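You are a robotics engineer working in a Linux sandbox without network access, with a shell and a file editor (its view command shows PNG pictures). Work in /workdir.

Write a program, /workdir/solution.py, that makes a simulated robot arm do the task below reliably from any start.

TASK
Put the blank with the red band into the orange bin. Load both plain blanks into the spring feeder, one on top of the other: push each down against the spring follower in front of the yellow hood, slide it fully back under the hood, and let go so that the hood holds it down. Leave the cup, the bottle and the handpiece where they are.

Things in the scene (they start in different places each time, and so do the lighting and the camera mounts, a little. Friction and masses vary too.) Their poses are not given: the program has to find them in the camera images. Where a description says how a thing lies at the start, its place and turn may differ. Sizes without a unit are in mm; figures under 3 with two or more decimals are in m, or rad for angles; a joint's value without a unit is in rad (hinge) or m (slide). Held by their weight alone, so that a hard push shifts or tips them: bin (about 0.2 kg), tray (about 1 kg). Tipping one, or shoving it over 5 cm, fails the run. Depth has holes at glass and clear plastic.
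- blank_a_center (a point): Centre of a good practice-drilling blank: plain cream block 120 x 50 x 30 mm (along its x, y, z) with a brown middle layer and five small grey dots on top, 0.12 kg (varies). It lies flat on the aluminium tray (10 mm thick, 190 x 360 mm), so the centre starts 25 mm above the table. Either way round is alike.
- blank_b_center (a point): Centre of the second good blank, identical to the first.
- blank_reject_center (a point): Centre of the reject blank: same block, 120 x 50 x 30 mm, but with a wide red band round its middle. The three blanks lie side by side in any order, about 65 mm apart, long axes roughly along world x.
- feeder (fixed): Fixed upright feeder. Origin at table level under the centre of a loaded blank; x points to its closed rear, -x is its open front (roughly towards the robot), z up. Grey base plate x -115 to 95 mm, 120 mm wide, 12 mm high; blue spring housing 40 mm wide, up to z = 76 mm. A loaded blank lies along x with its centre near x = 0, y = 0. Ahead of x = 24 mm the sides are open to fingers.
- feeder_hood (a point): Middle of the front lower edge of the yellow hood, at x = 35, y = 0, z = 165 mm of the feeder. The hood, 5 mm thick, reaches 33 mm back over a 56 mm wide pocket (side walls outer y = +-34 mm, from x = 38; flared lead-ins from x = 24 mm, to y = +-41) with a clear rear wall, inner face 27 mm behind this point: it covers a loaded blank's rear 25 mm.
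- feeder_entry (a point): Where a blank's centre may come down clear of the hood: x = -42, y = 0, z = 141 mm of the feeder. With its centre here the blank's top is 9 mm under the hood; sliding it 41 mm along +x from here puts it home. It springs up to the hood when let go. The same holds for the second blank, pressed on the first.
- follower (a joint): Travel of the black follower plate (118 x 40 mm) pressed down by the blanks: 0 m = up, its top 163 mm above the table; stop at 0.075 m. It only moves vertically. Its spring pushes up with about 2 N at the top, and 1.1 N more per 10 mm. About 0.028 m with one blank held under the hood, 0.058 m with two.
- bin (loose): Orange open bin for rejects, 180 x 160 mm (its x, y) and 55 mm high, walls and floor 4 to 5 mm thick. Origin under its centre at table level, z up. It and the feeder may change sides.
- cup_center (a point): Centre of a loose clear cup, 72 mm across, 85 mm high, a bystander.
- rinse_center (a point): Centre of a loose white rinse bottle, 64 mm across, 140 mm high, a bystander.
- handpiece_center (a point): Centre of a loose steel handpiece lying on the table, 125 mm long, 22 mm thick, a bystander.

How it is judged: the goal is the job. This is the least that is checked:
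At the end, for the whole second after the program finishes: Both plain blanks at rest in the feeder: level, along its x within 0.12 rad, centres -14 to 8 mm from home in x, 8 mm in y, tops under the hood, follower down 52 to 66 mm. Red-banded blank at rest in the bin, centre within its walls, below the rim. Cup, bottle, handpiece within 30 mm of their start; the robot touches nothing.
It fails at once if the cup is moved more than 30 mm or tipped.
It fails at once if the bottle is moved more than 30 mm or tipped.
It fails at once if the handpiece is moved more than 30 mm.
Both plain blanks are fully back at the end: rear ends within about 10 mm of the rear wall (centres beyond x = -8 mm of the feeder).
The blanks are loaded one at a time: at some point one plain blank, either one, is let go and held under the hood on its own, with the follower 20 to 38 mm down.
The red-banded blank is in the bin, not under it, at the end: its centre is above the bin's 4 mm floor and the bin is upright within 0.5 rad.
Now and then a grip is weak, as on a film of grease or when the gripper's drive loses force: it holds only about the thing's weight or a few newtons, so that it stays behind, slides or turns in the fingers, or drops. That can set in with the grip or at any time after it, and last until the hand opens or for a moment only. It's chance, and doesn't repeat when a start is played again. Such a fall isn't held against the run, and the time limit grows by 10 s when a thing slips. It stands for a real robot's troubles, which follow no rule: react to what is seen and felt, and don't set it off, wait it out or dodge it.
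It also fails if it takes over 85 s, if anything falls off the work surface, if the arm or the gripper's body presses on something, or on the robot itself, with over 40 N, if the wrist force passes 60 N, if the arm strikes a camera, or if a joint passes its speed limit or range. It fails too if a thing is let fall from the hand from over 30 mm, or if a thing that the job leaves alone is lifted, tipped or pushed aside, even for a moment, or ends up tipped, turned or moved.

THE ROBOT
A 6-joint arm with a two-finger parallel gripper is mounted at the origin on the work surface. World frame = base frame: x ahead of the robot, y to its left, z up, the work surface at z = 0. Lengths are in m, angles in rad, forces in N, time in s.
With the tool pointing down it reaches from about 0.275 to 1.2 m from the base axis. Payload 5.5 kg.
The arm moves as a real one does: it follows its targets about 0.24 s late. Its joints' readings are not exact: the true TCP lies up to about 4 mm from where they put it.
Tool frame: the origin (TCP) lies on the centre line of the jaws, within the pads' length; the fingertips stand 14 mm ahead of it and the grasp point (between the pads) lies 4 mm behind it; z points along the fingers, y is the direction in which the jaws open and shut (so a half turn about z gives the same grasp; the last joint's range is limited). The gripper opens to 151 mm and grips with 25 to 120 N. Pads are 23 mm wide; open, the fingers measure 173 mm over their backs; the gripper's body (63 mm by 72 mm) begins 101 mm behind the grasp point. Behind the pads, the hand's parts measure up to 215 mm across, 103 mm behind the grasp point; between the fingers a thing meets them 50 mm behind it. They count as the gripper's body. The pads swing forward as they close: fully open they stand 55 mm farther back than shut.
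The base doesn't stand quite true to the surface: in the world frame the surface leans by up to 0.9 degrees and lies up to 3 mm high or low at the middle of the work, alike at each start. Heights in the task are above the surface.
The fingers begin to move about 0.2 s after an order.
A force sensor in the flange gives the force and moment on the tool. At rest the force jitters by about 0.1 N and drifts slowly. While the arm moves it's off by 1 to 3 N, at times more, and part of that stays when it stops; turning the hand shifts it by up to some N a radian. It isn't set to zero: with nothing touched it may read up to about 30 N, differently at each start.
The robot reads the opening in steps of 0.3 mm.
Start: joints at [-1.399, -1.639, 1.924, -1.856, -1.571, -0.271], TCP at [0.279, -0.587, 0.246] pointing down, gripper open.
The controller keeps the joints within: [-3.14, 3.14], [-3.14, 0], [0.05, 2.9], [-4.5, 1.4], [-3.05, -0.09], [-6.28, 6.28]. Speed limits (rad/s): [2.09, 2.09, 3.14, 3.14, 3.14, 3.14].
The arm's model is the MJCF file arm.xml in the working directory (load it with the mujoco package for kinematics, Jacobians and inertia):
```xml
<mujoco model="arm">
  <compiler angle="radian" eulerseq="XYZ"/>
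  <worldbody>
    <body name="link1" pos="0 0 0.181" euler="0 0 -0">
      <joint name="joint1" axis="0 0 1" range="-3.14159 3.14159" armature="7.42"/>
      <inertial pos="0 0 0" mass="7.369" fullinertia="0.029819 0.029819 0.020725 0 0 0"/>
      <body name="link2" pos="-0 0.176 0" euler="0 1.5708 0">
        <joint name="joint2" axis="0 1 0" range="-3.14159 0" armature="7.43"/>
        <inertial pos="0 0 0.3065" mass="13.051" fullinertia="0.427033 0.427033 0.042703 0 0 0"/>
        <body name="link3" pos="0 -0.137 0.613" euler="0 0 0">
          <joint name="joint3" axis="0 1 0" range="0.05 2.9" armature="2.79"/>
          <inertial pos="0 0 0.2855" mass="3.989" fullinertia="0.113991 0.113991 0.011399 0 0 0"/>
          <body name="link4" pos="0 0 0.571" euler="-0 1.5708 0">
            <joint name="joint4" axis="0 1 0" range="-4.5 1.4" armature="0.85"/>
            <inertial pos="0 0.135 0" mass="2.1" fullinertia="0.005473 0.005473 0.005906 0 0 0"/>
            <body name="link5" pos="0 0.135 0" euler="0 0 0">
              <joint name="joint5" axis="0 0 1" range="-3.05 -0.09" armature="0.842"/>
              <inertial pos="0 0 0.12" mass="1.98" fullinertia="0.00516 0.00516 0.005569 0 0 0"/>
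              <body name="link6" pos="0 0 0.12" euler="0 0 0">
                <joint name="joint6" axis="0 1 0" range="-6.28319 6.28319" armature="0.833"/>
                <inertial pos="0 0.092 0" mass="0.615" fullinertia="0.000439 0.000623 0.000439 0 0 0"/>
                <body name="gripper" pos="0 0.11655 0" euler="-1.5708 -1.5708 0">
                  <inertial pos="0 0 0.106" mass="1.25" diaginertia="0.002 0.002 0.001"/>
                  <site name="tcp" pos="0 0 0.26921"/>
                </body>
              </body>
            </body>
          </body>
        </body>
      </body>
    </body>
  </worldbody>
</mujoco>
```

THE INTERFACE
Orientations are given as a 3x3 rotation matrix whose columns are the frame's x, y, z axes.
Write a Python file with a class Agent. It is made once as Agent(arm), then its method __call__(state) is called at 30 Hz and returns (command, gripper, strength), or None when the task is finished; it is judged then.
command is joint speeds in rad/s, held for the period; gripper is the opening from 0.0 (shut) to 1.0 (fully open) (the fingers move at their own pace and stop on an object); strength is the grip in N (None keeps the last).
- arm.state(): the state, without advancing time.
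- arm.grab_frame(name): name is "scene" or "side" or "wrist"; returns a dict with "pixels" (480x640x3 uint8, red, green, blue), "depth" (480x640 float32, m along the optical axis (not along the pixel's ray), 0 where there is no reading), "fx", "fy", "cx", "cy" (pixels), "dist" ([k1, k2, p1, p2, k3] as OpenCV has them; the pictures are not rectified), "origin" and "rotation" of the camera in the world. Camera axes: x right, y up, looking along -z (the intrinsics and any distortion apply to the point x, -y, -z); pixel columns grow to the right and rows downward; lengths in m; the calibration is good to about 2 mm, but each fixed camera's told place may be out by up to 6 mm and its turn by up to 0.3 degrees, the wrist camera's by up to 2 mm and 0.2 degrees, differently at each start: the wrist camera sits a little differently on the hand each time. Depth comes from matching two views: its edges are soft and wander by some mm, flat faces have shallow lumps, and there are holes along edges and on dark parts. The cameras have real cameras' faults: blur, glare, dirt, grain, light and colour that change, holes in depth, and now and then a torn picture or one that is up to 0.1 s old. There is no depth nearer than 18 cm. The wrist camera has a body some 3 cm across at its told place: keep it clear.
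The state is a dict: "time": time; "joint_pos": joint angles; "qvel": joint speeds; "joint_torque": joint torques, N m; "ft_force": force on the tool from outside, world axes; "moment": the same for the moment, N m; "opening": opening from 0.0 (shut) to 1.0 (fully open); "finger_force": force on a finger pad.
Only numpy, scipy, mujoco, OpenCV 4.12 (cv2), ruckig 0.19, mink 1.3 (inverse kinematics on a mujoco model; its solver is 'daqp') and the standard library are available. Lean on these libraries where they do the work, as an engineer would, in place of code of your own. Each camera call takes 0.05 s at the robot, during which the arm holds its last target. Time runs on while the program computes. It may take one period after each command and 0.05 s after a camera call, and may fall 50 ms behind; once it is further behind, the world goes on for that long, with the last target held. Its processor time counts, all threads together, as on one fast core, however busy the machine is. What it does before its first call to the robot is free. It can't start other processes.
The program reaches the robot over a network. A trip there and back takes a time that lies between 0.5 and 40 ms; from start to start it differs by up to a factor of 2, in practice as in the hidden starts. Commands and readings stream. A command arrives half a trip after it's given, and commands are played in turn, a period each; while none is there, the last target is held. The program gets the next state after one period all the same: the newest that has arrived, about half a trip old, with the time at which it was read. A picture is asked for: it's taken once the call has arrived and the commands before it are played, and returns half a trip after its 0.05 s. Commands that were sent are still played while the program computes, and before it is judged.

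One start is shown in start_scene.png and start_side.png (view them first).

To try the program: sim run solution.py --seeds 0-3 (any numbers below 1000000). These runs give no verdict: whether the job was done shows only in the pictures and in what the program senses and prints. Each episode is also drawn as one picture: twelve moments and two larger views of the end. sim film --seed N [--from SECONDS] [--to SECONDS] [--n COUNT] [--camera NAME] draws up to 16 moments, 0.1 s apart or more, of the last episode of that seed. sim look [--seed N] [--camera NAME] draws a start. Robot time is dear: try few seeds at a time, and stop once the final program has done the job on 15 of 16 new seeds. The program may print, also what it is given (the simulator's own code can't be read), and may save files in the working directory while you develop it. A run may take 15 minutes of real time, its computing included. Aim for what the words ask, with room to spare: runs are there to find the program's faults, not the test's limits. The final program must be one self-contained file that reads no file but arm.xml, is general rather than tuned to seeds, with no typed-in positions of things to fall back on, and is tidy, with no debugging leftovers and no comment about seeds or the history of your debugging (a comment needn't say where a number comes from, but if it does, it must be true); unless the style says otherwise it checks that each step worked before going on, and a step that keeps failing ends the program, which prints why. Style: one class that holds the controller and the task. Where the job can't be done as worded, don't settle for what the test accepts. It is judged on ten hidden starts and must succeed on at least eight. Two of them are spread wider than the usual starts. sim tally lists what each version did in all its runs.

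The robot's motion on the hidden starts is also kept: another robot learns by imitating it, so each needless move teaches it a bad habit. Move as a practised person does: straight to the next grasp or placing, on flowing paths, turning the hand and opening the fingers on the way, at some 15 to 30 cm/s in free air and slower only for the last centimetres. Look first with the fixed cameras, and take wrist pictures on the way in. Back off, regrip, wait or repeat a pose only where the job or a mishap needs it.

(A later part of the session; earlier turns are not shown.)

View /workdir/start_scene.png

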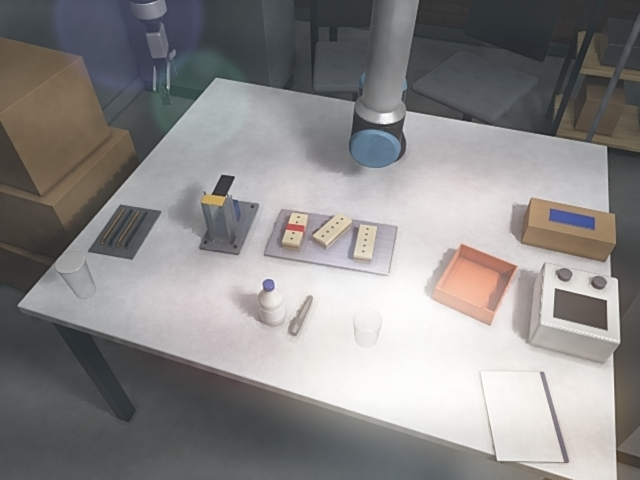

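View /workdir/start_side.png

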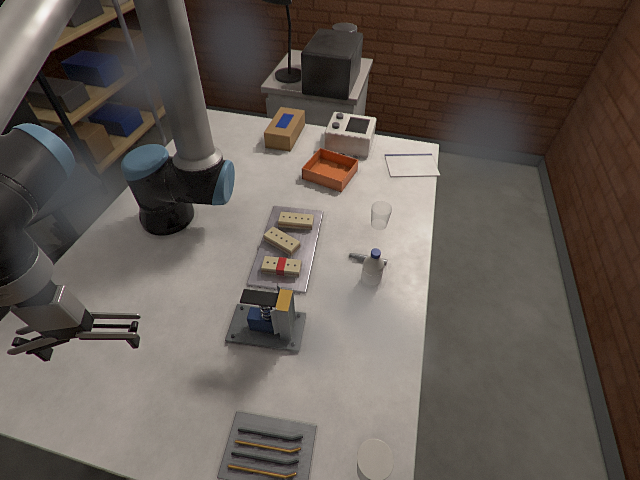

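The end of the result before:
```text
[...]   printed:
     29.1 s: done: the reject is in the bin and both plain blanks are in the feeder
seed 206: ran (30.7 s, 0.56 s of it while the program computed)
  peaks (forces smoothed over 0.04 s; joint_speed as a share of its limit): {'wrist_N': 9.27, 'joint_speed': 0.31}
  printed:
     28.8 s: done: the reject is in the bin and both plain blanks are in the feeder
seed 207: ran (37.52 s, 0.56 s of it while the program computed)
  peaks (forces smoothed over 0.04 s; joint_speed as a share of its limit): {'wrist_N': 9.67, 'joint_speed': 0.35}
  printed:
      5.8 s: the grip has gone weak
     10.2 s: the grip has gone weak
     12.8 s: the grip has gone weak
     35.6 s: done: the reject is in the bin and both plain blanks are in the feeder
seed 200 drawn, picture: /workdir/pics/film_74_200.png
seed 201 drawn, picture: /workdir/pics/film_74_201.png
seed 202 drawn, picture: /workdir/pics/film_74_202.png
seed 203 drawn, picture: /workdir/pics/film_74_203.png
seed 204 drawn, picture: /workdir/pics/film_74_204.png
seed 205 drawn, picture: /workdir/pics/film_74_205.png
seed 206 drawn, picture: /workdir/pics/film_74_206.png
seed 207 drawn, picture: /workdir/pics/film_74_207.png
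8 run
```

```bash
cd /workdir; cat > ends.py <<'E'
import cv2,numpy as np,glob,sys
r=[]
for s in range(int(sys.argv[1]),int(sys.argv[2])+1):
    im=cv2.imread(sorted(glob.glob(f'pics/film_*_{s}.png'))[-1])[675:].copy();cv2.putText(im,str(s),(10,60),0,1.2,(0,255,0),2);r.append(im)
cv2.imwrite('m.png',cv2.resize(np.vstack([np.hstack(r[i:i+2]) for i in range(0,len(r),2)]),None,fx=.82,fy=.82,interpolation=cv2.INTER_AREA))
E
python ends.py 200 207; sim film --seed 201 --from 22.5 --to 31 --n 16 --camera wrist
```

View /workdir/m.png

View /workdir/pics/film_74_203.png

View /workdir/pics/part_5_201.png

```text
picture: /workdir/pics/part_5_201.png
```

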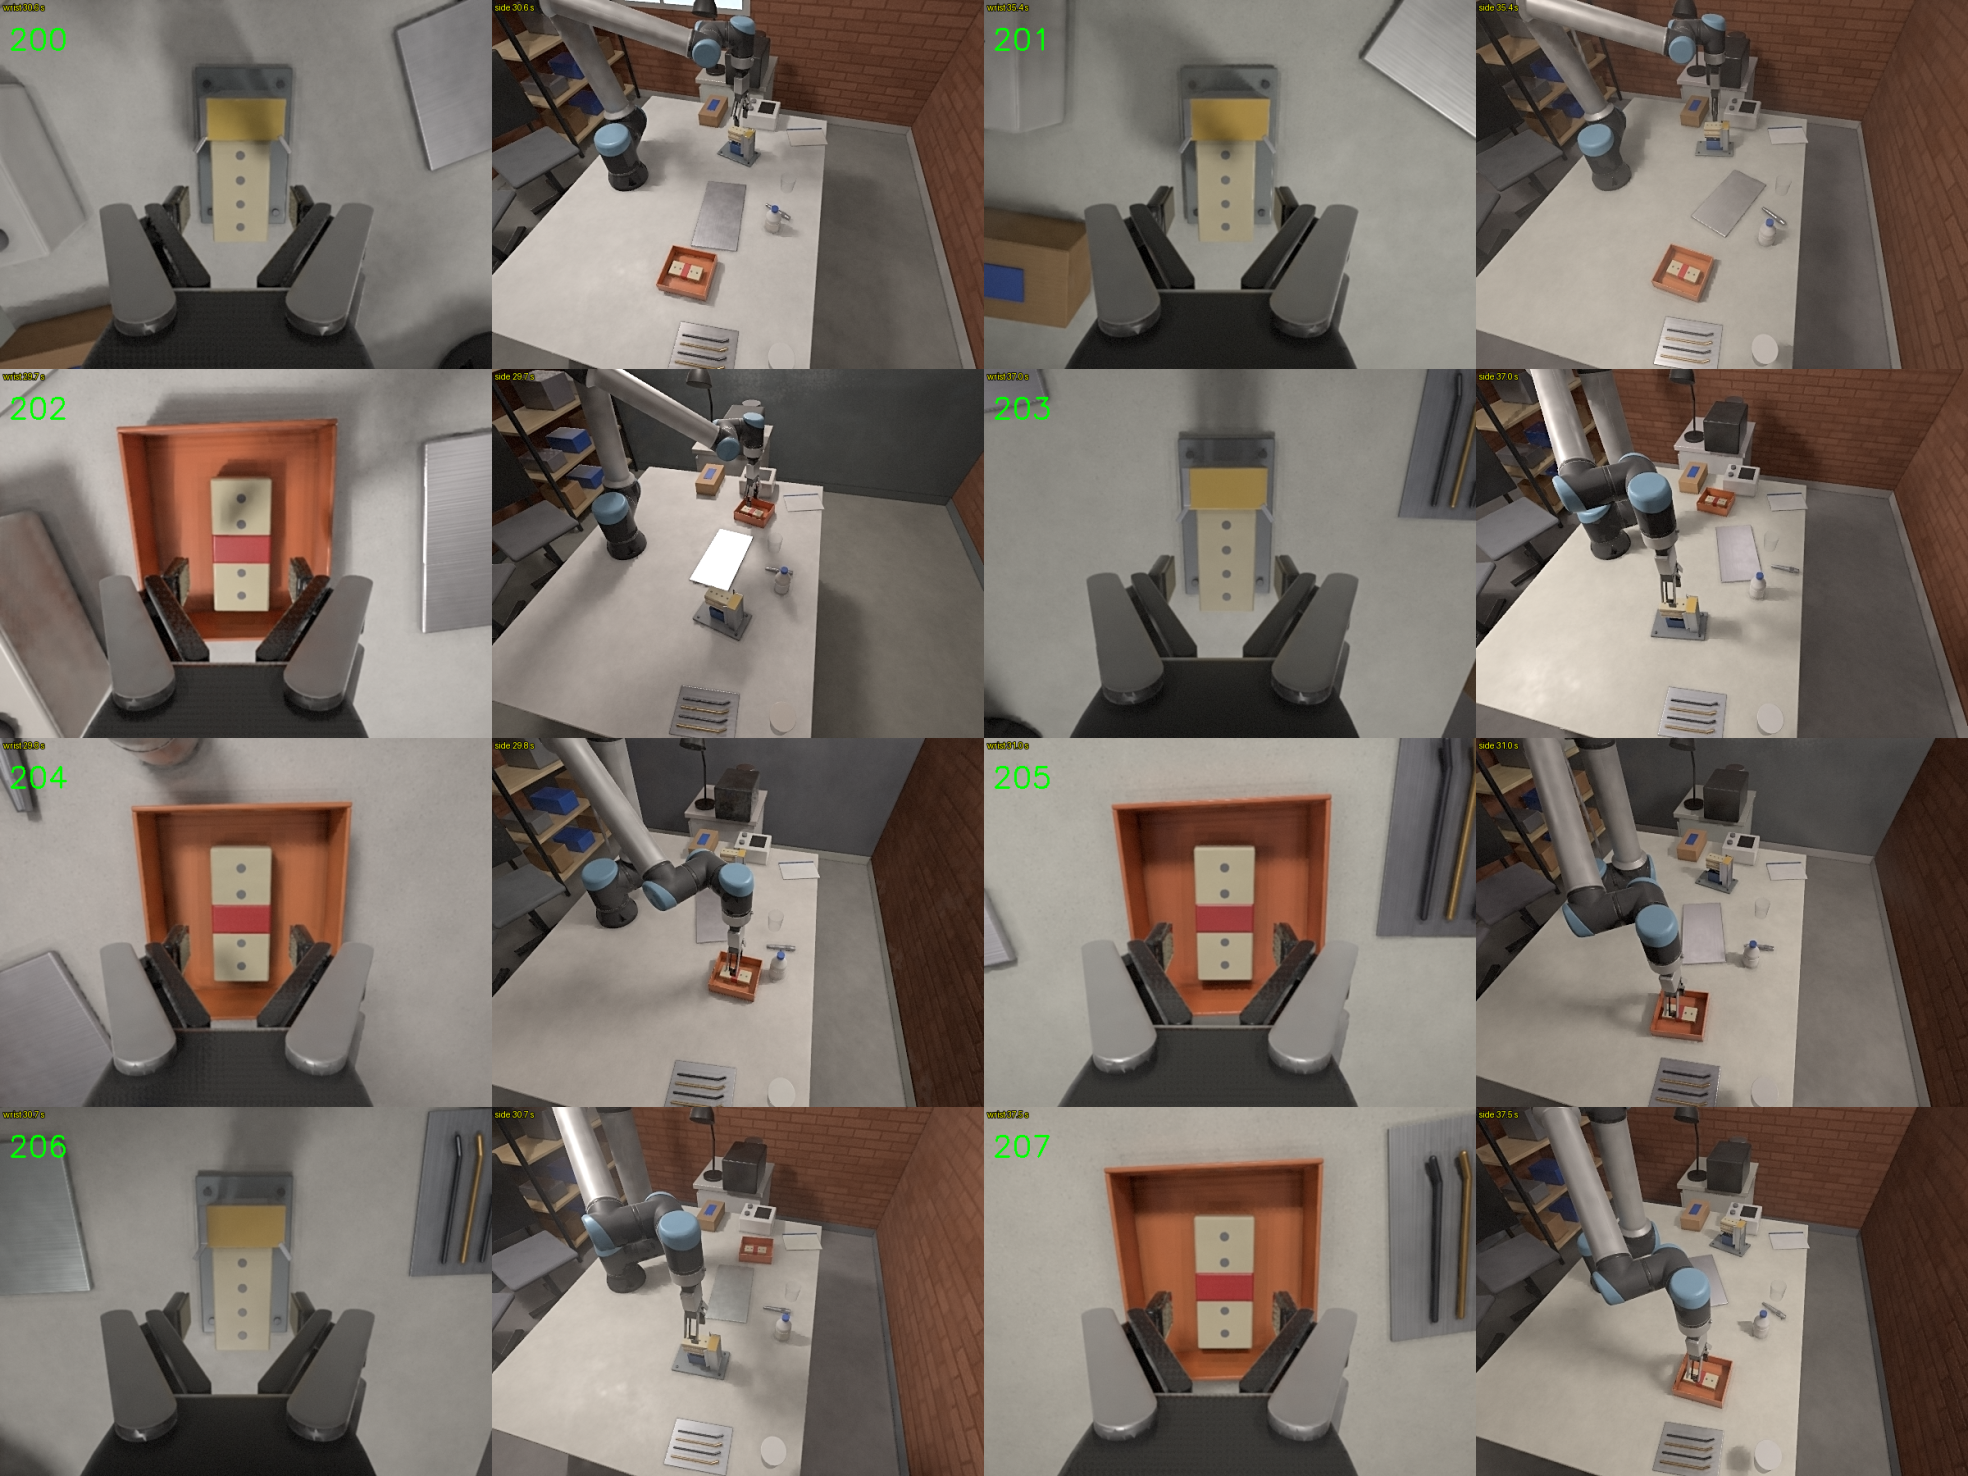

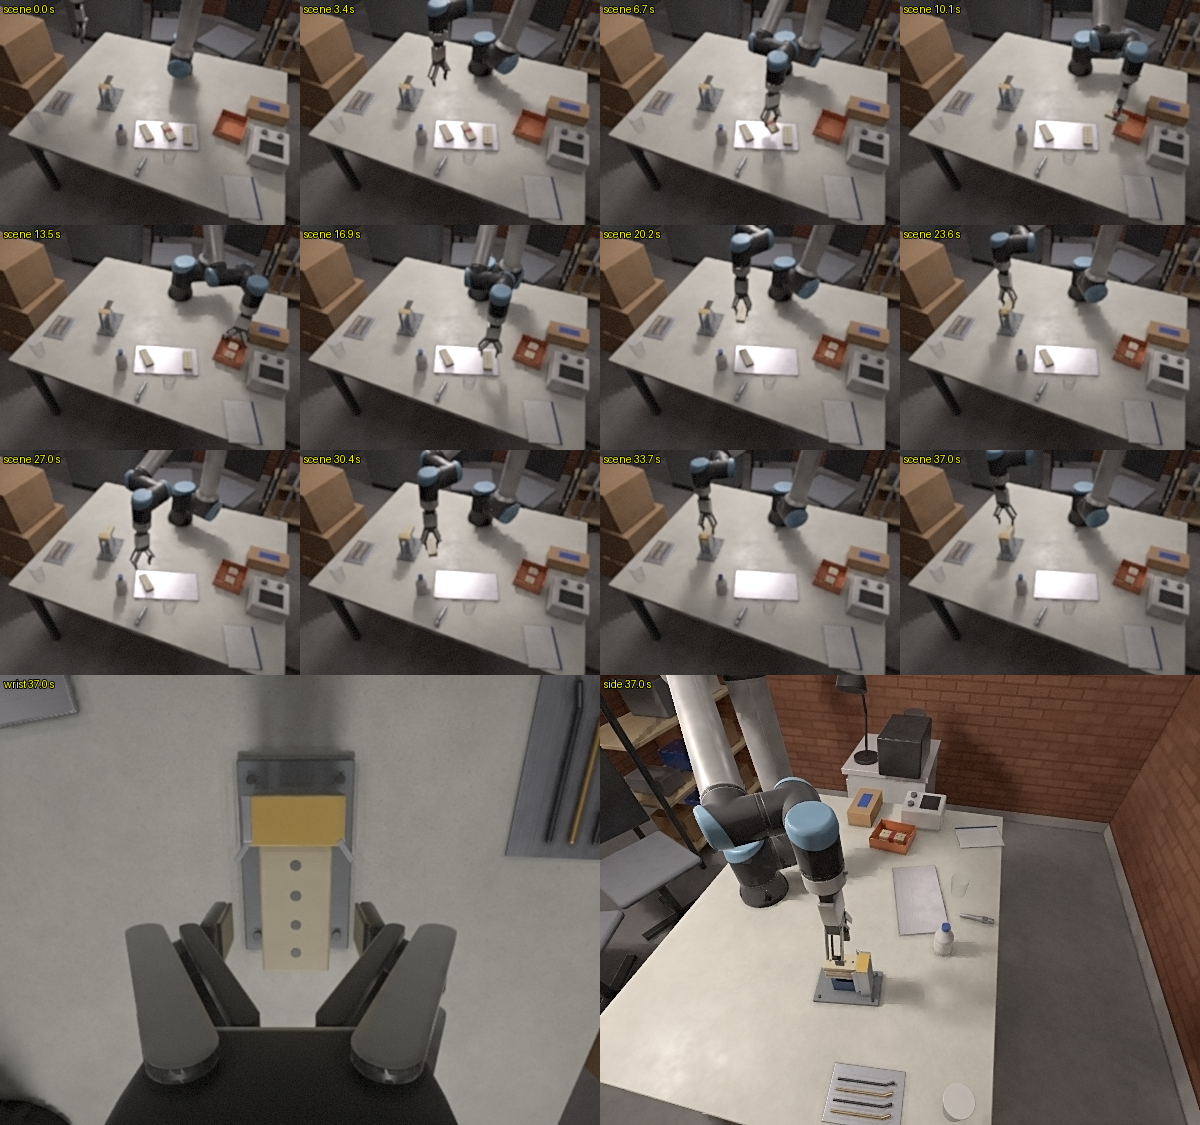

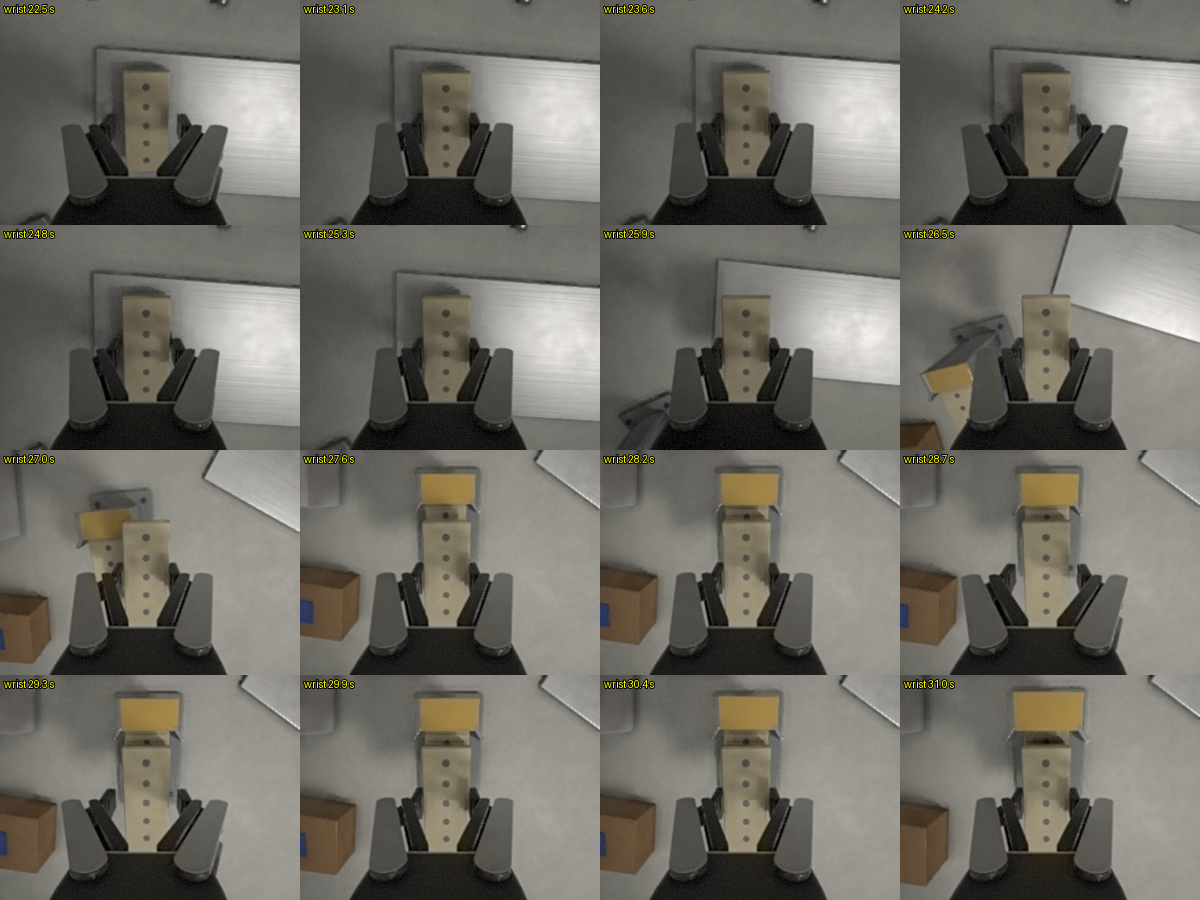

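```bash
cd /workdir && sim film --seed 203 --from 5 --to 16 --n 16; grep -n "def " solution.py
```

```text
picture: /workdir/pics/part_6_203.png
65:    def __init__(self, arm):
93:    def __call__(self, state):
112:    def task(self):
135:    def say(self, text):
138:    def put_away(self, blank):
151:    def forget(self, blank):
154:    def next_blank(self):
156:        def cost(order):
166:    def finger_room(self, blank, others, shift=0.0):
174:    def top_points(self, blank):
178:    def outside(self, blank, points):
184:    def plan_grasp(self, blank):
195:    def pick(self, blank):
212:    def close_on(self, blank, grasp, width):
222:    def adopt_offset(self, measured, offset):
230:    def carry(self, place):
239:    def place_in_bin(self, blank):
245:    def discard(self, blank):
256:    def load(self, blank):
258:        def hand_at(x, top):
287:    def refine_feeder(self):
294:    def open_fingers(self, opening):
299:    def let_go(self, blank, place):
308:    def withdraw(self):
311:    def is_in_bin(self, blank):
315:    def is_home(self, blank):
320:    def is_through_wall(self, pose):
323:    def is_under_hood(self, pose):
329:    def recover(self, blank):
357:    def look_below(self, blank, rises):
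372:    def lies_flat(blank):
375:    def is_finished(self, blank):
384:    def search(self):
414:    def merge(self, seen):
425:    def plan_rescue(self, blank, seen_points):
460:    def route_to_tray(self, grip, size, width, points):
475:    def setback(opening):
479:    def free_route(self, grasp, width, margin, points):
486:        def is_free(pose):
505:    def known_points(self, besides):
517:    def follow(self, route, speeds):
522:    def rescue(self, blank, route, width, opening, grip, onward=None, size=None):
543:    def set_down(self, place, on_feeder):
561:    def measure_grip(self, reuse_picture=False):
565:    def check_grip(self, tolerance=0.004, reuse_picture=False):
585:    def gap(self):
588:    def tick(self):
594:    def wait(self, condition, force_limit=np.inf, firm=False):
607:    def settle(self, tolerance, force_limit=np.inf, firm=False):
611:    def is_near(self, pose, across, above):
615:    def halt(self):
620:    def joint_speeds(self):
634:    def planned(self, times):
641:    def goal(self):
644:    def end_time(self):
647:    def stroke(self, pose, speed, start=None):
660:    def come_down(self, above, pose, speed):
666:    def travel(self, pose):
671:        def floor(path):
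675:        def is_clear():
682:        def add(target, speed, start):
702:    def axes(pose):
706:    def pose(position, axes):
709:    def compose(self, frame, x=0.0, y=0.0, z=0.0, yaw=0.0, pitch=0.0, roll=0.0):
713:    def relative(self, frame, pose):
717:    def hand_for(self, place):
722:    def distance(a, b):
727:    def local(pose, points):
734:    def survey(self):
752:    def table_height(self, xy):
755:    def height_map(self, frames):
782:    def cells_in(self, pose, x0, x1, half_width):
786:    def map_fixtures(self, maps):
802:    def match(terms, yaws, reach, near=None):
818:    def best_match(self, scores, yaws):
823:    def densest(layer, size):
826:    def find_feeder(self, maps):
836:    def find_bin(self, maps):
846:    def follow_bin(self, maps):
854:    def find_blanks(self, maps):
875:    def find_change(self, maps, radius):
897:    def wrist_picture(self):
901:    def locate(self, name, guess, size, level=False, trusted=False, tries=7):
915:    def find_faces(self, spot):
948:    def face_in_plane(self, frame, points, normal):
976:    def intrinsics(frame):
980:    def cloud(self, frame, step=1):
991:    def sample(self, frame, pose, points):
1000:    def fit_face(self, frame, guess, size, level=False):
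1008:    def fit_plane(self, frame, guess, size, level):
1025:    def fit_outline(self, frame, pose, size):
1048:    def fit_details(self, frame, pose, size):
1066:    def find_edges(self, frame, pose, size, spread):
1075:        def contrast(colours):
1094:    def find_dots(self, frame, pose):
```

View /workdir/pics/part_6_203.png

```bash
cd /workdir && sed -n 1,330p solution.py
```

```bash
cd /workdir && sed -n 555,735p solution.py
```

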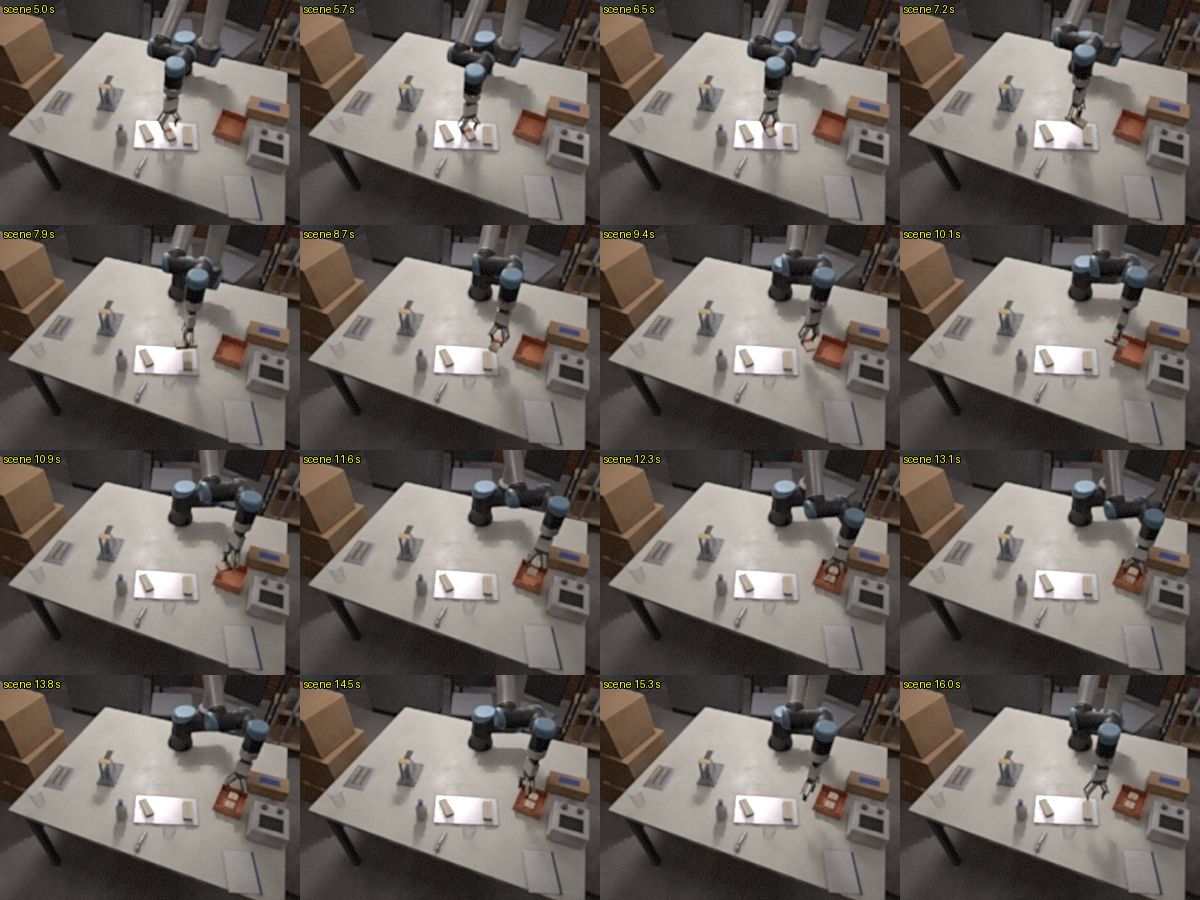

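```text
"""Puts the red-banded blank in the bin and loads the two plain blanks into the spring feeder.

The fixed cameras give a height map in which the feeder, the bin and the blanks are found.
The wrist camera refines the pose of a blank or of the hood on the way in, watches the blank
in the fingers and checks each placing on the way out.

A pose is (x, y, z, yaw, pitch, roll). A blank's pose is that of its upper face. The hand's pose
is that of the TCP, with z pointing back along the fingers and x towards the wrist camera.
Steps are generators that yield once per control period; a step that fails raises RuntimeError.
"""
import itertools

import cv2
import mink
import mujoco
import numpy as np
import ruckig
from scipy.optimize import least_squares
from scipy.signal import lfilter
from scipy.spatial.distance import pdist
from scipy.spatial.transform import Rotation

# Arm
DT = 1 / 30
ARM_SMOOTHING = 0.15            # time constant by which the arm rounds the corners of a path
MAX_JOINT_SPEED = 1.7
MIN_REACH = 0.285
CARRY_SPEED, LIFT_SPEED, NEAR_SPEED, SLIDE_SPEED = 0.25, 0.18, 0.08, 0.035
ACCELERATION, JERK = 1.0, 6.0
MIN_CRUISE = 0.125              # carries a blank above the clear cup, which depth does not show
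SAFE_HEIGHT = 0.23              # clears everything on the table, the feeder included
MAX_FAILURES = 7

# Hand
MAX_OPENING = 0.151
GRIP_FORCE = 32.0
GRIP_DEPTH = 0.009              # TCP below a blank's upper face; the fingertips stay above its underside
FINGER_THICKNESS, PAD_HALF_WIDTH = 0.011, 0.012
TIP_AHEAD = 0.014               # fingertips ahead of the TCP when shut
FINGER_LINK = 0.080             # radius on which the pads swing
HAND_REACH = 0.08               # radius about the TCP taken by the half-open hand or a held blank
HOVER = 0.045                   # height above a grasp by which the approach is corrected
RELAY_GAP = 0.011               # left under a blank held by its ends, where the grip is not measured

# Things
FLAT, ON_EDGE = (0.12, 0.05, 0.03), (0.12, 0.03, 0.05)  # a blank's length, width and height as it lies
DOT_PITCH, DOT_RADIUS = 0.022, 0.0037
TRAY_LENGTH, TRAY_THICKNESS = 0.36, 0.010
BIN_HALF, BIN_FLOOR, BIN_RIM = (0.09, 0.08), 0.004, 0.055
HOOD_SIZE, HOOD_X, HOOD_TOP, HOOD_UNDERSIDE = (0.033, 0.068, 0.005), 0.0515, 0.170, 0.165
ENTRY_X, HOME_X, WALL_X = -0.042, -0.0005, 0.002  # of a blank's centre, in the feeder
HELD_X, SEATED_X = -0.022, -0.006  # beyond these the hood holds a blank, and it is fully back
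PRESSED_TOP = HOOD_UNDERSIDE - 0.007
RESTING_TOP = HOOD_UNDERSIDE + FLAT[2]  # of a blank lying loose on the follower or on the first blank

# Height map
CELL = 0.004
MAP_ORIGIN = np.array([0.10, -0.75])
MAP_SHAPE = (225, 375)
ALL_YAWS = np.radians(np.arange(-90, 90, 6))
BLANK_PATTERN = [(-0.058, 0.058, 0.023, 2), (-0.070, 0.070, 0.036, -1)]


class Agent:
    def __init__(self, arm):
        cv2.setNumThreads(1)
        self.arm = arm
        model = mujoco.MjModel.from_xml_path("arm.xml")
        self.target, self.measured = mink.Configuration(model), mink.Configuration(model)
        self.ik_task = mink.FrameTask("tcp", "site", position_cost=1.0, orientation_cost=0.5)
        self.cells = np.dstack(np.mgrid[:MAP_SHAPE[0], :MAP_SHAPE[1]]) * CELL + MAP_ORIGIN
        self.rays = {}
        self.script = None
        self.clock = 0.0
        self.state = self.hand = self.force = None
        self.base, self.strokes = None, []
        self.opening = self.approach_opening = MAX_OPENING
        self.width = 0.0            # of what the fingers last closed on
        self.picture = None         # the latest from the wrist camera
        self.mount = None           # wrist camera in the hand's frame
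        self.offset = None          # wrist camera's view of the world less the fixed cameras'
        self.table = self.feeder = self.bin = None
        self.bare = None            # heights of the table without the blanks
        self.fixtures = None        # cells taken by things higher than a blank
        self.skyline = None         # highest thing within the hand's reach of each cell
        self.spots = []             # where the blanks lay on the tray
        self.hood_seen = False
        self.blanks = []            # those still to be put away
        self.held = self.grip = None  # the blank in the fingers, and its pose in the hand's frame
        self.mishap_at = None
        self.loaded, self.binned = 0, False

    def __call__(self, state):
        self.state = state
        self.measured.update(state["joint_pos"])
        tcp = self.measured.get_transform_frame_to_world("tcp", "site").as_matrix()
        self.hand = self.pose(tcp[:3, 3], tcp[:3, :3] * [1, -1, -1])
        if self.script is None:
            self.target.update(state["joint_pos"])
            self.base, self.force = self.hand.copy(), np.array(state["ft_force"])
            self.script = self.task()
        self.force = 0.5 * (self.force + state["ft_force"])
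        try:
            next(self.script)
        except StopIteration:
            return None
        self.clock += DT
        return self.joint_speeds(), self.opening / MAX_OPENING, GRIP_FORCE

    # ------------------------------------------------------------------ task

    def task(self):
        try:
            yield from self.survey()
            failures = 0
            while self.loaded < 2 or not self.binned:
                missing = len(self.blanks) < 2 - self.loaded + (not self.binned)
                blank = (yield from self.search()) if missing else self.next_blank()
                if blank is None:
                    continue
                try:
                    yield from self.put_away(blank)
                except RuntimeError as trouble:
                    failures += 1
                    self.say(trouble)
                    yield from self.recover(blank)
                    if failures >= MAX_FAILURES:
                        raise RuntimeError(f"{failures} attempts have failed, the last one because {trouble}")
            self.say("done: the reject is in the bin and both plain blanks are in the feeder")
        except RuntimeError as trouble:
            self.say(f"giving up: {trouble}")
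        while self.clock < self.end_time() + 0.3:
            yield

    def say(self, text):
        print(f"{self.state['time']:5.1f} s: {text}")

    def put_away(self, blank):
        if "rescue" in blank:
            yield from self.rescue(blank, **blank.pop("rescue"))
        if self.held is None:
            yield from self.pick(blank)
        if blank["red"]:
            yield from self.discard(blank)
            self.binned = True
        else:
            yield from self.load(blank)
            self.loaded += 1
        self.forget(blank)

    def forget(self, blank):
        self.blanks = [other for other in self.blanks if other is not blank]

    def next_blank(self):
        """The first of the order with the shortest path that leaves room for the fingers at each pick."""
        def cost(order):
            total, at = 0.0, self.hand
            for k, blank in enumerate(order):
                place = self.bin if blank["red"] else self.feeder
                total += np.linalg.norm((blank["pose"] - at)[:2]) + np.linalg.norm((place - blank["pose"])[:2])
                total += 100 * max(0.0, 0.026 - self.finger_room(blank, order[k + 1:]))
                at = place
            return total
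        return min(itertools.permutations(self.blanks), key=cost)[0]

    def finger_room(self, blank, others, shift=0.0):
        """Free width beside the blank, on its tighter side, where the fingers come down."""
        points = [self.cells[self.fixtures]] if blank["pose"][2] < self.feeder[2] + 0.12 else []
        points += [self.top_points(other)[:, :2] for other in others
                   if other is not blank and other["pose"][2] > blank["pose"][2] - 0.022]
        x, y = self.local(blank["pose"], np.vstack([np.empty((0, 2)), *points]))
        return np.abs(y[np.abs(x - shift) < PAD_HALF_WIDTH + 0.005]).min(initial=0.1) - blank["size"][1] / 2

    def top_points(self, blank):
        unit = np.mgrid[-0.5:0.5:31j, -0.5:0.5:13j, 0:1].reshape(3, -1).T
        return blank["pose"][:3] + (unit * blank["size"]) @ self.axes(blank["pose"]).T

    def outside(self, blank, points):
        """How far each point lies outside the blank."""
        half = np.array(blank["size"]) / 2
        local = (points - blank["pose"][:3]) @ self.axes(blank["pose"]) + [0, 0, half[2]]
        return np.max(np.abs(local) - half, axis=1)

    def plan_grasp(self, blank):
        """Opens the fingers as far as there is room, and returns the hand's pose for the grasp."""
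        heading = (self.goal()[3] + (self.goal() if blank["red"] else self.feeder)[3]) / 2
        if np.cos(blank["pose"][3] - heading) < 0:
            blank["pose"] = self.compose(blank["pose"], yaw=np.pi)
        rooms = {shift: self.finger_room(blank, self.blanks, shift) for shift in (0.0, 0.005, -0.006, -0.012)}
        shift = max(rooms, key=lambda s: min(rooms[s], 0.022))
        margin = np.clip((rooms[shift] - FINGER_THICKNESS) / 2, 0.004, 0.010)
        self.opening = blank["size"][1] + 2 * margin
        return self.compose(blank["pose"], x=shift, z=-GRIP_DEPTH)

    def pick(self, blank):
        grasp, guess = self.plan_grasp(blank), blank["pose"]
        hover = HOVER
        if self.is_near(grasp, 0.007, HOVER):
            hover = self.goal()[2] - grasp[2]
        else:
            above = self.compose(grasp, z=hover)
            self.travel(above)
            yield from self.wait(lambda: self.is_near(above, 0.03, 0.09))
        blank["pose"] = yield from self.locate("blank", guess, blank["size"], trusted=blank["seen"])
        blank["seen"] = True
        if self.offset is None:
            self.adopt_offset(blank, blank["pose"][:3] - guess[:3])
        grasp = self.plan_grasp(blank)
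        self.come_down(self.compose(grasp, z=hover), grasp, NEAR_SPEED)
        yield from self.close_on(blank, grasp, blank["size"][1])

    def close_on(self, blank, grasp, width):
        yield from self.settle(0.004, force_limit=12)
        self.approach_opening, self.opening, self.width = self.opening, 0.0, width
        start = self.clock
        yield from self.wait(lambda: self.clock > start + 0.25 and self.state["finger_force"] > 0.7 * GRIP_FORCE
                             or self.clock > start + 0.9)
        if abs(self.gap() - width) > 0.006:
            raise RuntimeError(f"the fingers closed to {1000 * self.gap():.0f} mm, not on the blank's sides")
        self.held, self.grip = blank, self.relative(grasp, blank["pose"])

    def adopt_offset(self, measured, offset):
        """The fixed cameras' error is much the same everywhere, so one wrist view corrects all poses."""
        self.offset = offset
        self.table[2] += offset[2]
        others = [blank["pose"] for blank in self.blanks if blank is not measured]
        for pose in [self.feeder, self.bin, *self.spots, *others]:
            pose[:3] += offset

    def carry(self, place):
        """Takes the held blank towards a pose, with a look at the grip once it is off the ground."""
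        start, hand = self.hand.copy(), self.hand_for(place)
        self.travel(hand)
        yield from self.wait(lambda: self.hand[2] > start[2] + 0.02 or self.is_near(hand, 0.03, 0.01), firm=True)
        yield from self.wait(lambda: self.hand[2] > start[2] + 0.05 or self.is_near(hand, 0.03, 0.05))
        yield from self.check_grip(0.007)
        yield from self.wait(lambda: self.is_near(hand, 0.025, 0.05))

    def place_in_bin(self, blank):
        """The middle of the bin's floor, lengthwise unless crosswise takes much less turning."""
        turns = np.pi / 2 * np.arange(-2, 3)
        yaw = turns[np.argmin(np.abs(self.bin[3] + turns - self.hand[3]) + [0, 0.7, 0, 0.7, 0])]
        return self.compose(self.bin, z=BIN_FLOOR + blank["size"][2], yaw=yaw)

    def discard(self, blank):
        place = self.place_in_bin(blank)
        above = self.compose(place, z=0.03)
        yield from self.carry(above)
        yield from self.check_grip()
        self.come_down(self.hand_for(above), self.hand_for(self.compose(place, z=0.002)), NEAR_SPEED)
        yield from self.settle(0.003, force_limit=12, firm=True)
        yield from self.let_go(blank, place)
        if not self.is_in_bin(blank):
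            raise RuntimeError("the reject is not lying in the bin")

    def load(self, blank):
        """Presses the blank down in front of the hood, slides it home and lets the hood take it."""
        def hand_at(x, top):
            return self.hand_for(self.compose(self.feeder, x=x, z=top))

        if self.is_under_hood(blank["pose"]):
            yield from self.check_grip(0.007)
            x = self.relative(self.feeder, self.compose(self.hand, *self.grip))[0]
            self.stroke(hand_at(x, PRESSED_TOP + 0.002), SLIDE_SPEED)
        else:
            yield from self.carry(self.compose(self.feeder, x=ENTRY_X, z=RESTING_TOP + 0.014))
            hood = yield from self.locate("hood", self.compose(self.feeder, x=HOOD_X, z=HOOD_TOP), HOOD_SIZE,
                                          level=True, trusted=self.hood_seen)
            self.feeder, self.hood_seen = self.compose(hood, x=-HOOD_X, z=-HOOD_TOP), True
            yield from self.check_grip(reuse_picture=True)
            self.come_down(hand_at(ENTRY_X, RESTING_TOP + 0.014), hand_at(ENTRY_X, PRESSED_TOP), NEAR_SPEED)
            touching = hand_at(ENTRY_X, RESTING_TOP - 0.002)[2]
            yield from self.wait(lambda: self.hand[2] < touching, force_limit=22, firm=True)
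            yield from self.check_grip()
            self.refine_feeder()
            self.stroke(hand_at(ENTRY_X, PRESSED_TOP), NEAR_SPEED)
        yield from self.settle(0.004, force_limit=22, firm=True)
        if not self.is_under_hood(blank["pose"]):
            yield from self.check_grip()
        end = self.stroke(hand_at(HOME_X, PRESSED_TOP), SLIDE_SPEED)
        self.stroke(hand_at(HOME_X, HOOD_UNDERSIDE - 0.002), SLIDE_SPEED, end - 0.25)
        yield from self.settle(0.0015, force_limit=14, firm=True)
        yield from self.let_go(blank, self.compose(self.feeder, x=HOME_X, z=HOOD_UNDERSIDE))
        if not self.is_home(blank):
            raise RuntimeError("the blank is not fully home in the feeder")

    def refine_feeder(self):
        """A picture taken going straight down fixes the hood's place across better than one taken on the way."""
        expected = self.compose(self.feeder, x=HOOD_X, z=HOOD_TOP)
        hood = self.fit_face(self.picture, expected, HOOD_SIZE, level=True)
        if hood is not None and self.distance(hood, expected) < 0.006:
            self.feeder[[0, 1, 3]] = self.compose(hood, x=-HOOD_X)[[0, 1, 3]]

    def open_fingers(self, opening):
        self.held, self.grip, self.opening = None, None, opening
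        start = self.clock
        yield from self.wait(lambda: self.gap() > self.width + 0.004 or self.clock > start + 1)

    def let_go(self, blank, place):
        """Opens, withdraws upwards and measures where the blank has come to lie."""
        blank["pose"] = place
        yield from self.open_fingers(self.width + 0.02)
        height = self.hand[2]
        self.withdraw()
        yield from self.wait(lambda: self.hand[2] > height + 0.012)
        blank["pose"] = yield from self.locate("released blank", place, blank["size"], trusted=True)

    def withdraw(self):
        self.stroke(self.goal() + [0, 0, 0.07, 0, 0, 0], LIFT_SPEED)

    def is_in_bin(self, blank):
        x, y, top = self.relative(self.bin, blank["pose"])[:3]
        return max(abs(x), abs(y)) < min(BIN_HALF) - 0.015 and top - blank["size"][2] / 2 < BIN_RIM - 0.015

    def is_home(self, blank):
        x, y, top, yaw, pitch, _ = self.relative(self.feeder, blank["pose"])
        aligned = abs(y) < 0.006 and max(abs(yaw), abs(pitch)) < 0.09
        return aligned and x > SEATED_X and abs(top - HOOD_UNDERSIDE) < 0.012

    def is_through_wall(self, pose):
        return self.is_under_hood(pose) and self.relative(self.feeder, pose)[0] > WALL_X + 0.004

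    def is_under_hood(self, pose):
        x, y, top = self.relative(self.feeder, pose)[:3]
        return HELD_X - 0.004 < x < 0.03 and abs(y) < 0.015 and abs(top - HOOD_UNDERSIDE) < 0.014

    # ------------------------------------------------------------------ mishaps

    def recover(self, blank):
        """Gets the blank safely out of the hand and looks for it, for a fresh grasp."""
```

```text
                yield from self.settle(0.01)
                grip = self.measure_grip()
                self.grip = self.grip if grip is None else grip
            self.stroke(self.hand_for(self.compose(place, z=0.001)), SLIDE_SPEED)
        yield from self.settle(0.002, force_limit=12)

    def measure_grip(self, reuse_picture=False):
        frame = self.picture if reuse_picture else self.wrist_picture()
        return self.fit_face({**frame, **self.mount}, self.grip, self.held["size"])

    def check_grip(self, tolerance=0.004, reuse_picture=False):
        """Updates the blank's pose in the hand, and fails if two pictures show that it has slid or turned."""
        shifted = False
        for attempt in range(4):
            grip = self.measure_grip(reuse_picture and attempt == 0)
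            yield from self.tick()
            if grip is None:
                continue
            shift = self.distance(grip, self.grip)
            if shift < tolerance:
                self.grip = grip
                return
            if shifted:
                self.grip = grip
                raise RuntimeError(f"the blank has shifted {1000 * shift:.0f} mm in the fingers")
            shifted = True
        raise RuntimeError("the blank is not seen where it was gripped")

    # ------------------------------------------------------------------ motion

    def gap(self):
        return self.state["opening"] * MAX_OPENING

    def tick(self):
        yield
        if self.held is not None and self.gap() < self.width - 0.008:
            self.held = None
            raise RuntimeError("the blank has slipped out of the fingers")

    def wait(self, condition, force_limit=np.inf, firm=False):
        """Runs until the condition holds; stops short if the force changes too much or a firm grip weakens."""
        start_force, deadline = self.force, max(self.clock, self.end_time()) + 2.0
        while not condition():
            yield from self.tick()
            push = np.linalg.norm(self.force - start_force)
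            weak = firm and self.state["finger_force"] < 0.6 * GRIP_FORCE
            if weak or push > force_limit:
                self.base, self.strokes = self.hand.copy(), []
                raise RuntimeError("the grip has gone weak" if weak else f"the hand met {push:.0f} N of resistance")
            if self.clock > deadline:
                raise RuntimeError("the arm did not arrive")

    def settle(self, tolerance, force_limit=np.inf, firm=False):
        yield from self.wait(lambda: self.clock > self.end_time() - 0.1
                             and self.distance(self.hand, self.goal()) < tolerance, force_limit, firm)

    def is_near(self, pose, across, above):
        return self.distance(self.hand * [1, 1, 0, 1, 1, 1], pose * [1, 1, 0, 1, 1, 1]) < across \
            and self.hand[2] < pose[2] + above

    def halt(self):
        """Ends the path where it has got to, without coming down any further."""
        self.base, self.strokes = self.planned([self.clock])[0], []
        self.base[2] = max(self.base[2], self.hand[2])

    def joint_speeds(self):
        while self.strokes and self.strokes[0][0] + self.strokes[0][2].duration < self.clock - 1.0:
            self.base = self.base + self.strokes.pop(0)[1]
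        pose = self.planned([self.clock])[0]
        turn = mink.SO3.from_matrix(self.axes(pose) * [1, -1, -1])
        self.ik_task.set_target(mink.SE3.from_rotation_and_translation(turn, pose[:3]))
        before = self.target.q
        for _ in range(2):
            self.target.integrate_inplace(mink.solve_ik(self.target, [self.ik_task], DT, "daqp", 1e-8), DT)
        speeds = (self.target.q - before) / DT
        speeds /= max(1.0, np.abs(speeds).max() / MAX_JOINT_SPEED)
        self.target.update(before + speeds * DT)
        return speeds

    def planned(self, times):
        """The path is a sum of straight strokes; where they overlap in time it curves."""
        poses = np.tile(self.base, (len(times), 1))
        for start, delta, profile in self.strokes:
            poses += np.outer([profile.at_time(min(max(t - start, 0), profile.duration))[0][0] for t in times], delta)
        return poses

    def goal(self):
        return self.base + sum(delta for _, delta, _ in self.strokes)

    def end_time(self):
        return max((start + profile.duration for start, _, profile in self.strokes), default=0.0)

    def stroke(self, pose, speed, start=None):
        """Adds a stroke from the present goal to the pose and returns the time at which it ends."""
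        delta = np.asarray(pose) - self.goal()
        length = max(np.linalg.norm(delta[:3]), 0.22 * np.abs(delta[3:]).max(), 1e-4)
        wish, profile = ruckig.InputParameter(1), ruckig.Trajectory(1)
        wish.target_position = [1.0]
        wish.max_velocity = [speed / length]
        wish.max_acceleration, wish.max_jerk = [ACCELERATION / length], [JERK / length]
        ruckig.Ruckig(1).calculate(wish, profile)
        start = self.clock if start is None else max(start, self.clock)
        self.strokes.append((start, delta, profile))
        return start + profile.duration

    def come_down(self, above, pose, speed):
        """Corrects the approach to a pose above, and flows on down from there."""
        arrival = self.end_time()
        corrected = self.stroke(above, LIFT_SPEED)
        self.stroke(pose, speed, max(arrival - 0.3, corrected - 0.3))

    def travel(self, pose):
        """Up, across and down, each stroke starting as early as the things on the table allow."""
        origin = self.goal()
        hang = 0.024 if self.held is None else self.held["size"][2] - self.grip[2] + 0.016

        def floor(path):
            cell = np.clip(np.round((path[:, :2] - MAP_ORIGIN) / CELL).astype(int), 0, np.array(MAP_SHAPE) - 1)
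            return self.skyline[cell[:, 0], cell[:, 1]] + self.table_height(path[:, :2]) + hang

        def is_clear():
            path = self.planned(np.arange(self.clock - 15 * DT, self.end_time() + 0.5, DT))
            share = DT / (DT + ARM_SMOOTHING)
            path = path[0] + lfilter([share], [1, share - 1], path - path[0], axis=0)
            off_ends = [np.linalg.norm((path - end)[:, [0, 1, 3]] * [1, 1, 0.06], axis=1) for end in (origin, pose)]
            return np.all(((path[:, 2] > floor(path) - 0.002) | (np.minimum(*off_ends) < 0.004))[15:])

        def add(target, speed, start):
            latest = max(self.end_time(), self.clock) + 0.3
            while True:
                end = self.stroke(target, speed, start)
                if start >= latest or is_clear():
                    return end
                self.strokes.pop()
                start += 0.08

        if np.linalg.norm((pose - origin)[:2]) < 0.015:
            self.stroke(pose, NEAR_SPEED)
            return
        cruise = max(floor(np.linspace(origin, pose, 40)).max(), MIN_CRUISE, pose[2], origin[2])
        self.stroke([*origin[:2], cruise, *origin[3:]], LIFT_SPEED)
        arrival = add([*pose[:2], cruise, *pose[3:]], CARRY_SPEED, self.clock)
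        add(pose, LIFT_SPEED, max(self.clock, arrival - (cruise - pose[2]) / LIFT_SPEED - 0.1))

    # ------------------------------------------------------------------ poses

    @staticmethod
    def axes(pose):
        return Rotation.from_euler("ZYX", pose[3:]).as_matrix()

    @staticmethod
    def pose(position, axes):
        return np.r_[position, Rotation.from_matrix(axes).as_euler("ZYX")]

    def compose(self, frame, x=0.0, y=0.0, z=0.0, yaw=0.0, pitch=0.0, roll=0.0):
        axes = self.axes(frame)
        return self.pose(frame[:3] + axes @ [x, y, z], axes @ self.axes([x, y, z, yaw, pitch, roll]))

    def relative(self, frame, pose):
        axes = self.axes(frame)
        return self.pose(axes.T @ (pose - frame)[:3], axes.T @ self.axes(pose))

    def hand_for(self, place):
        """The hand's pose that brings the gripped blank to the place."""
        return self.compose(place, *self.relative(self.grip, np.zeros(6)))

    @staticmethod
    def distance(a, b):
        """How far the poses are apart, with a turn counted by the way it moves a blank's end."""
        return max(np.linalg.norm((a - b)[:3]), 0.06 * np.abs((a - b)[3:]).max())

    @staticmethod
    def local(pose, points):
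        """Points of the plan view in the pose's own x and y."""
        u, v = points[..., 0] - pose[0], points[..., 1] - pose[1]
        return u * np.cos(pose[3]) + v * np.sin(pose[3]), v * np.cos(pose[3]) - u * np.sin(pose[3])

    # ------------------------------------------------------------------ fixed cameras

    def survey(self):
        frame = self.wrist_picture()
```

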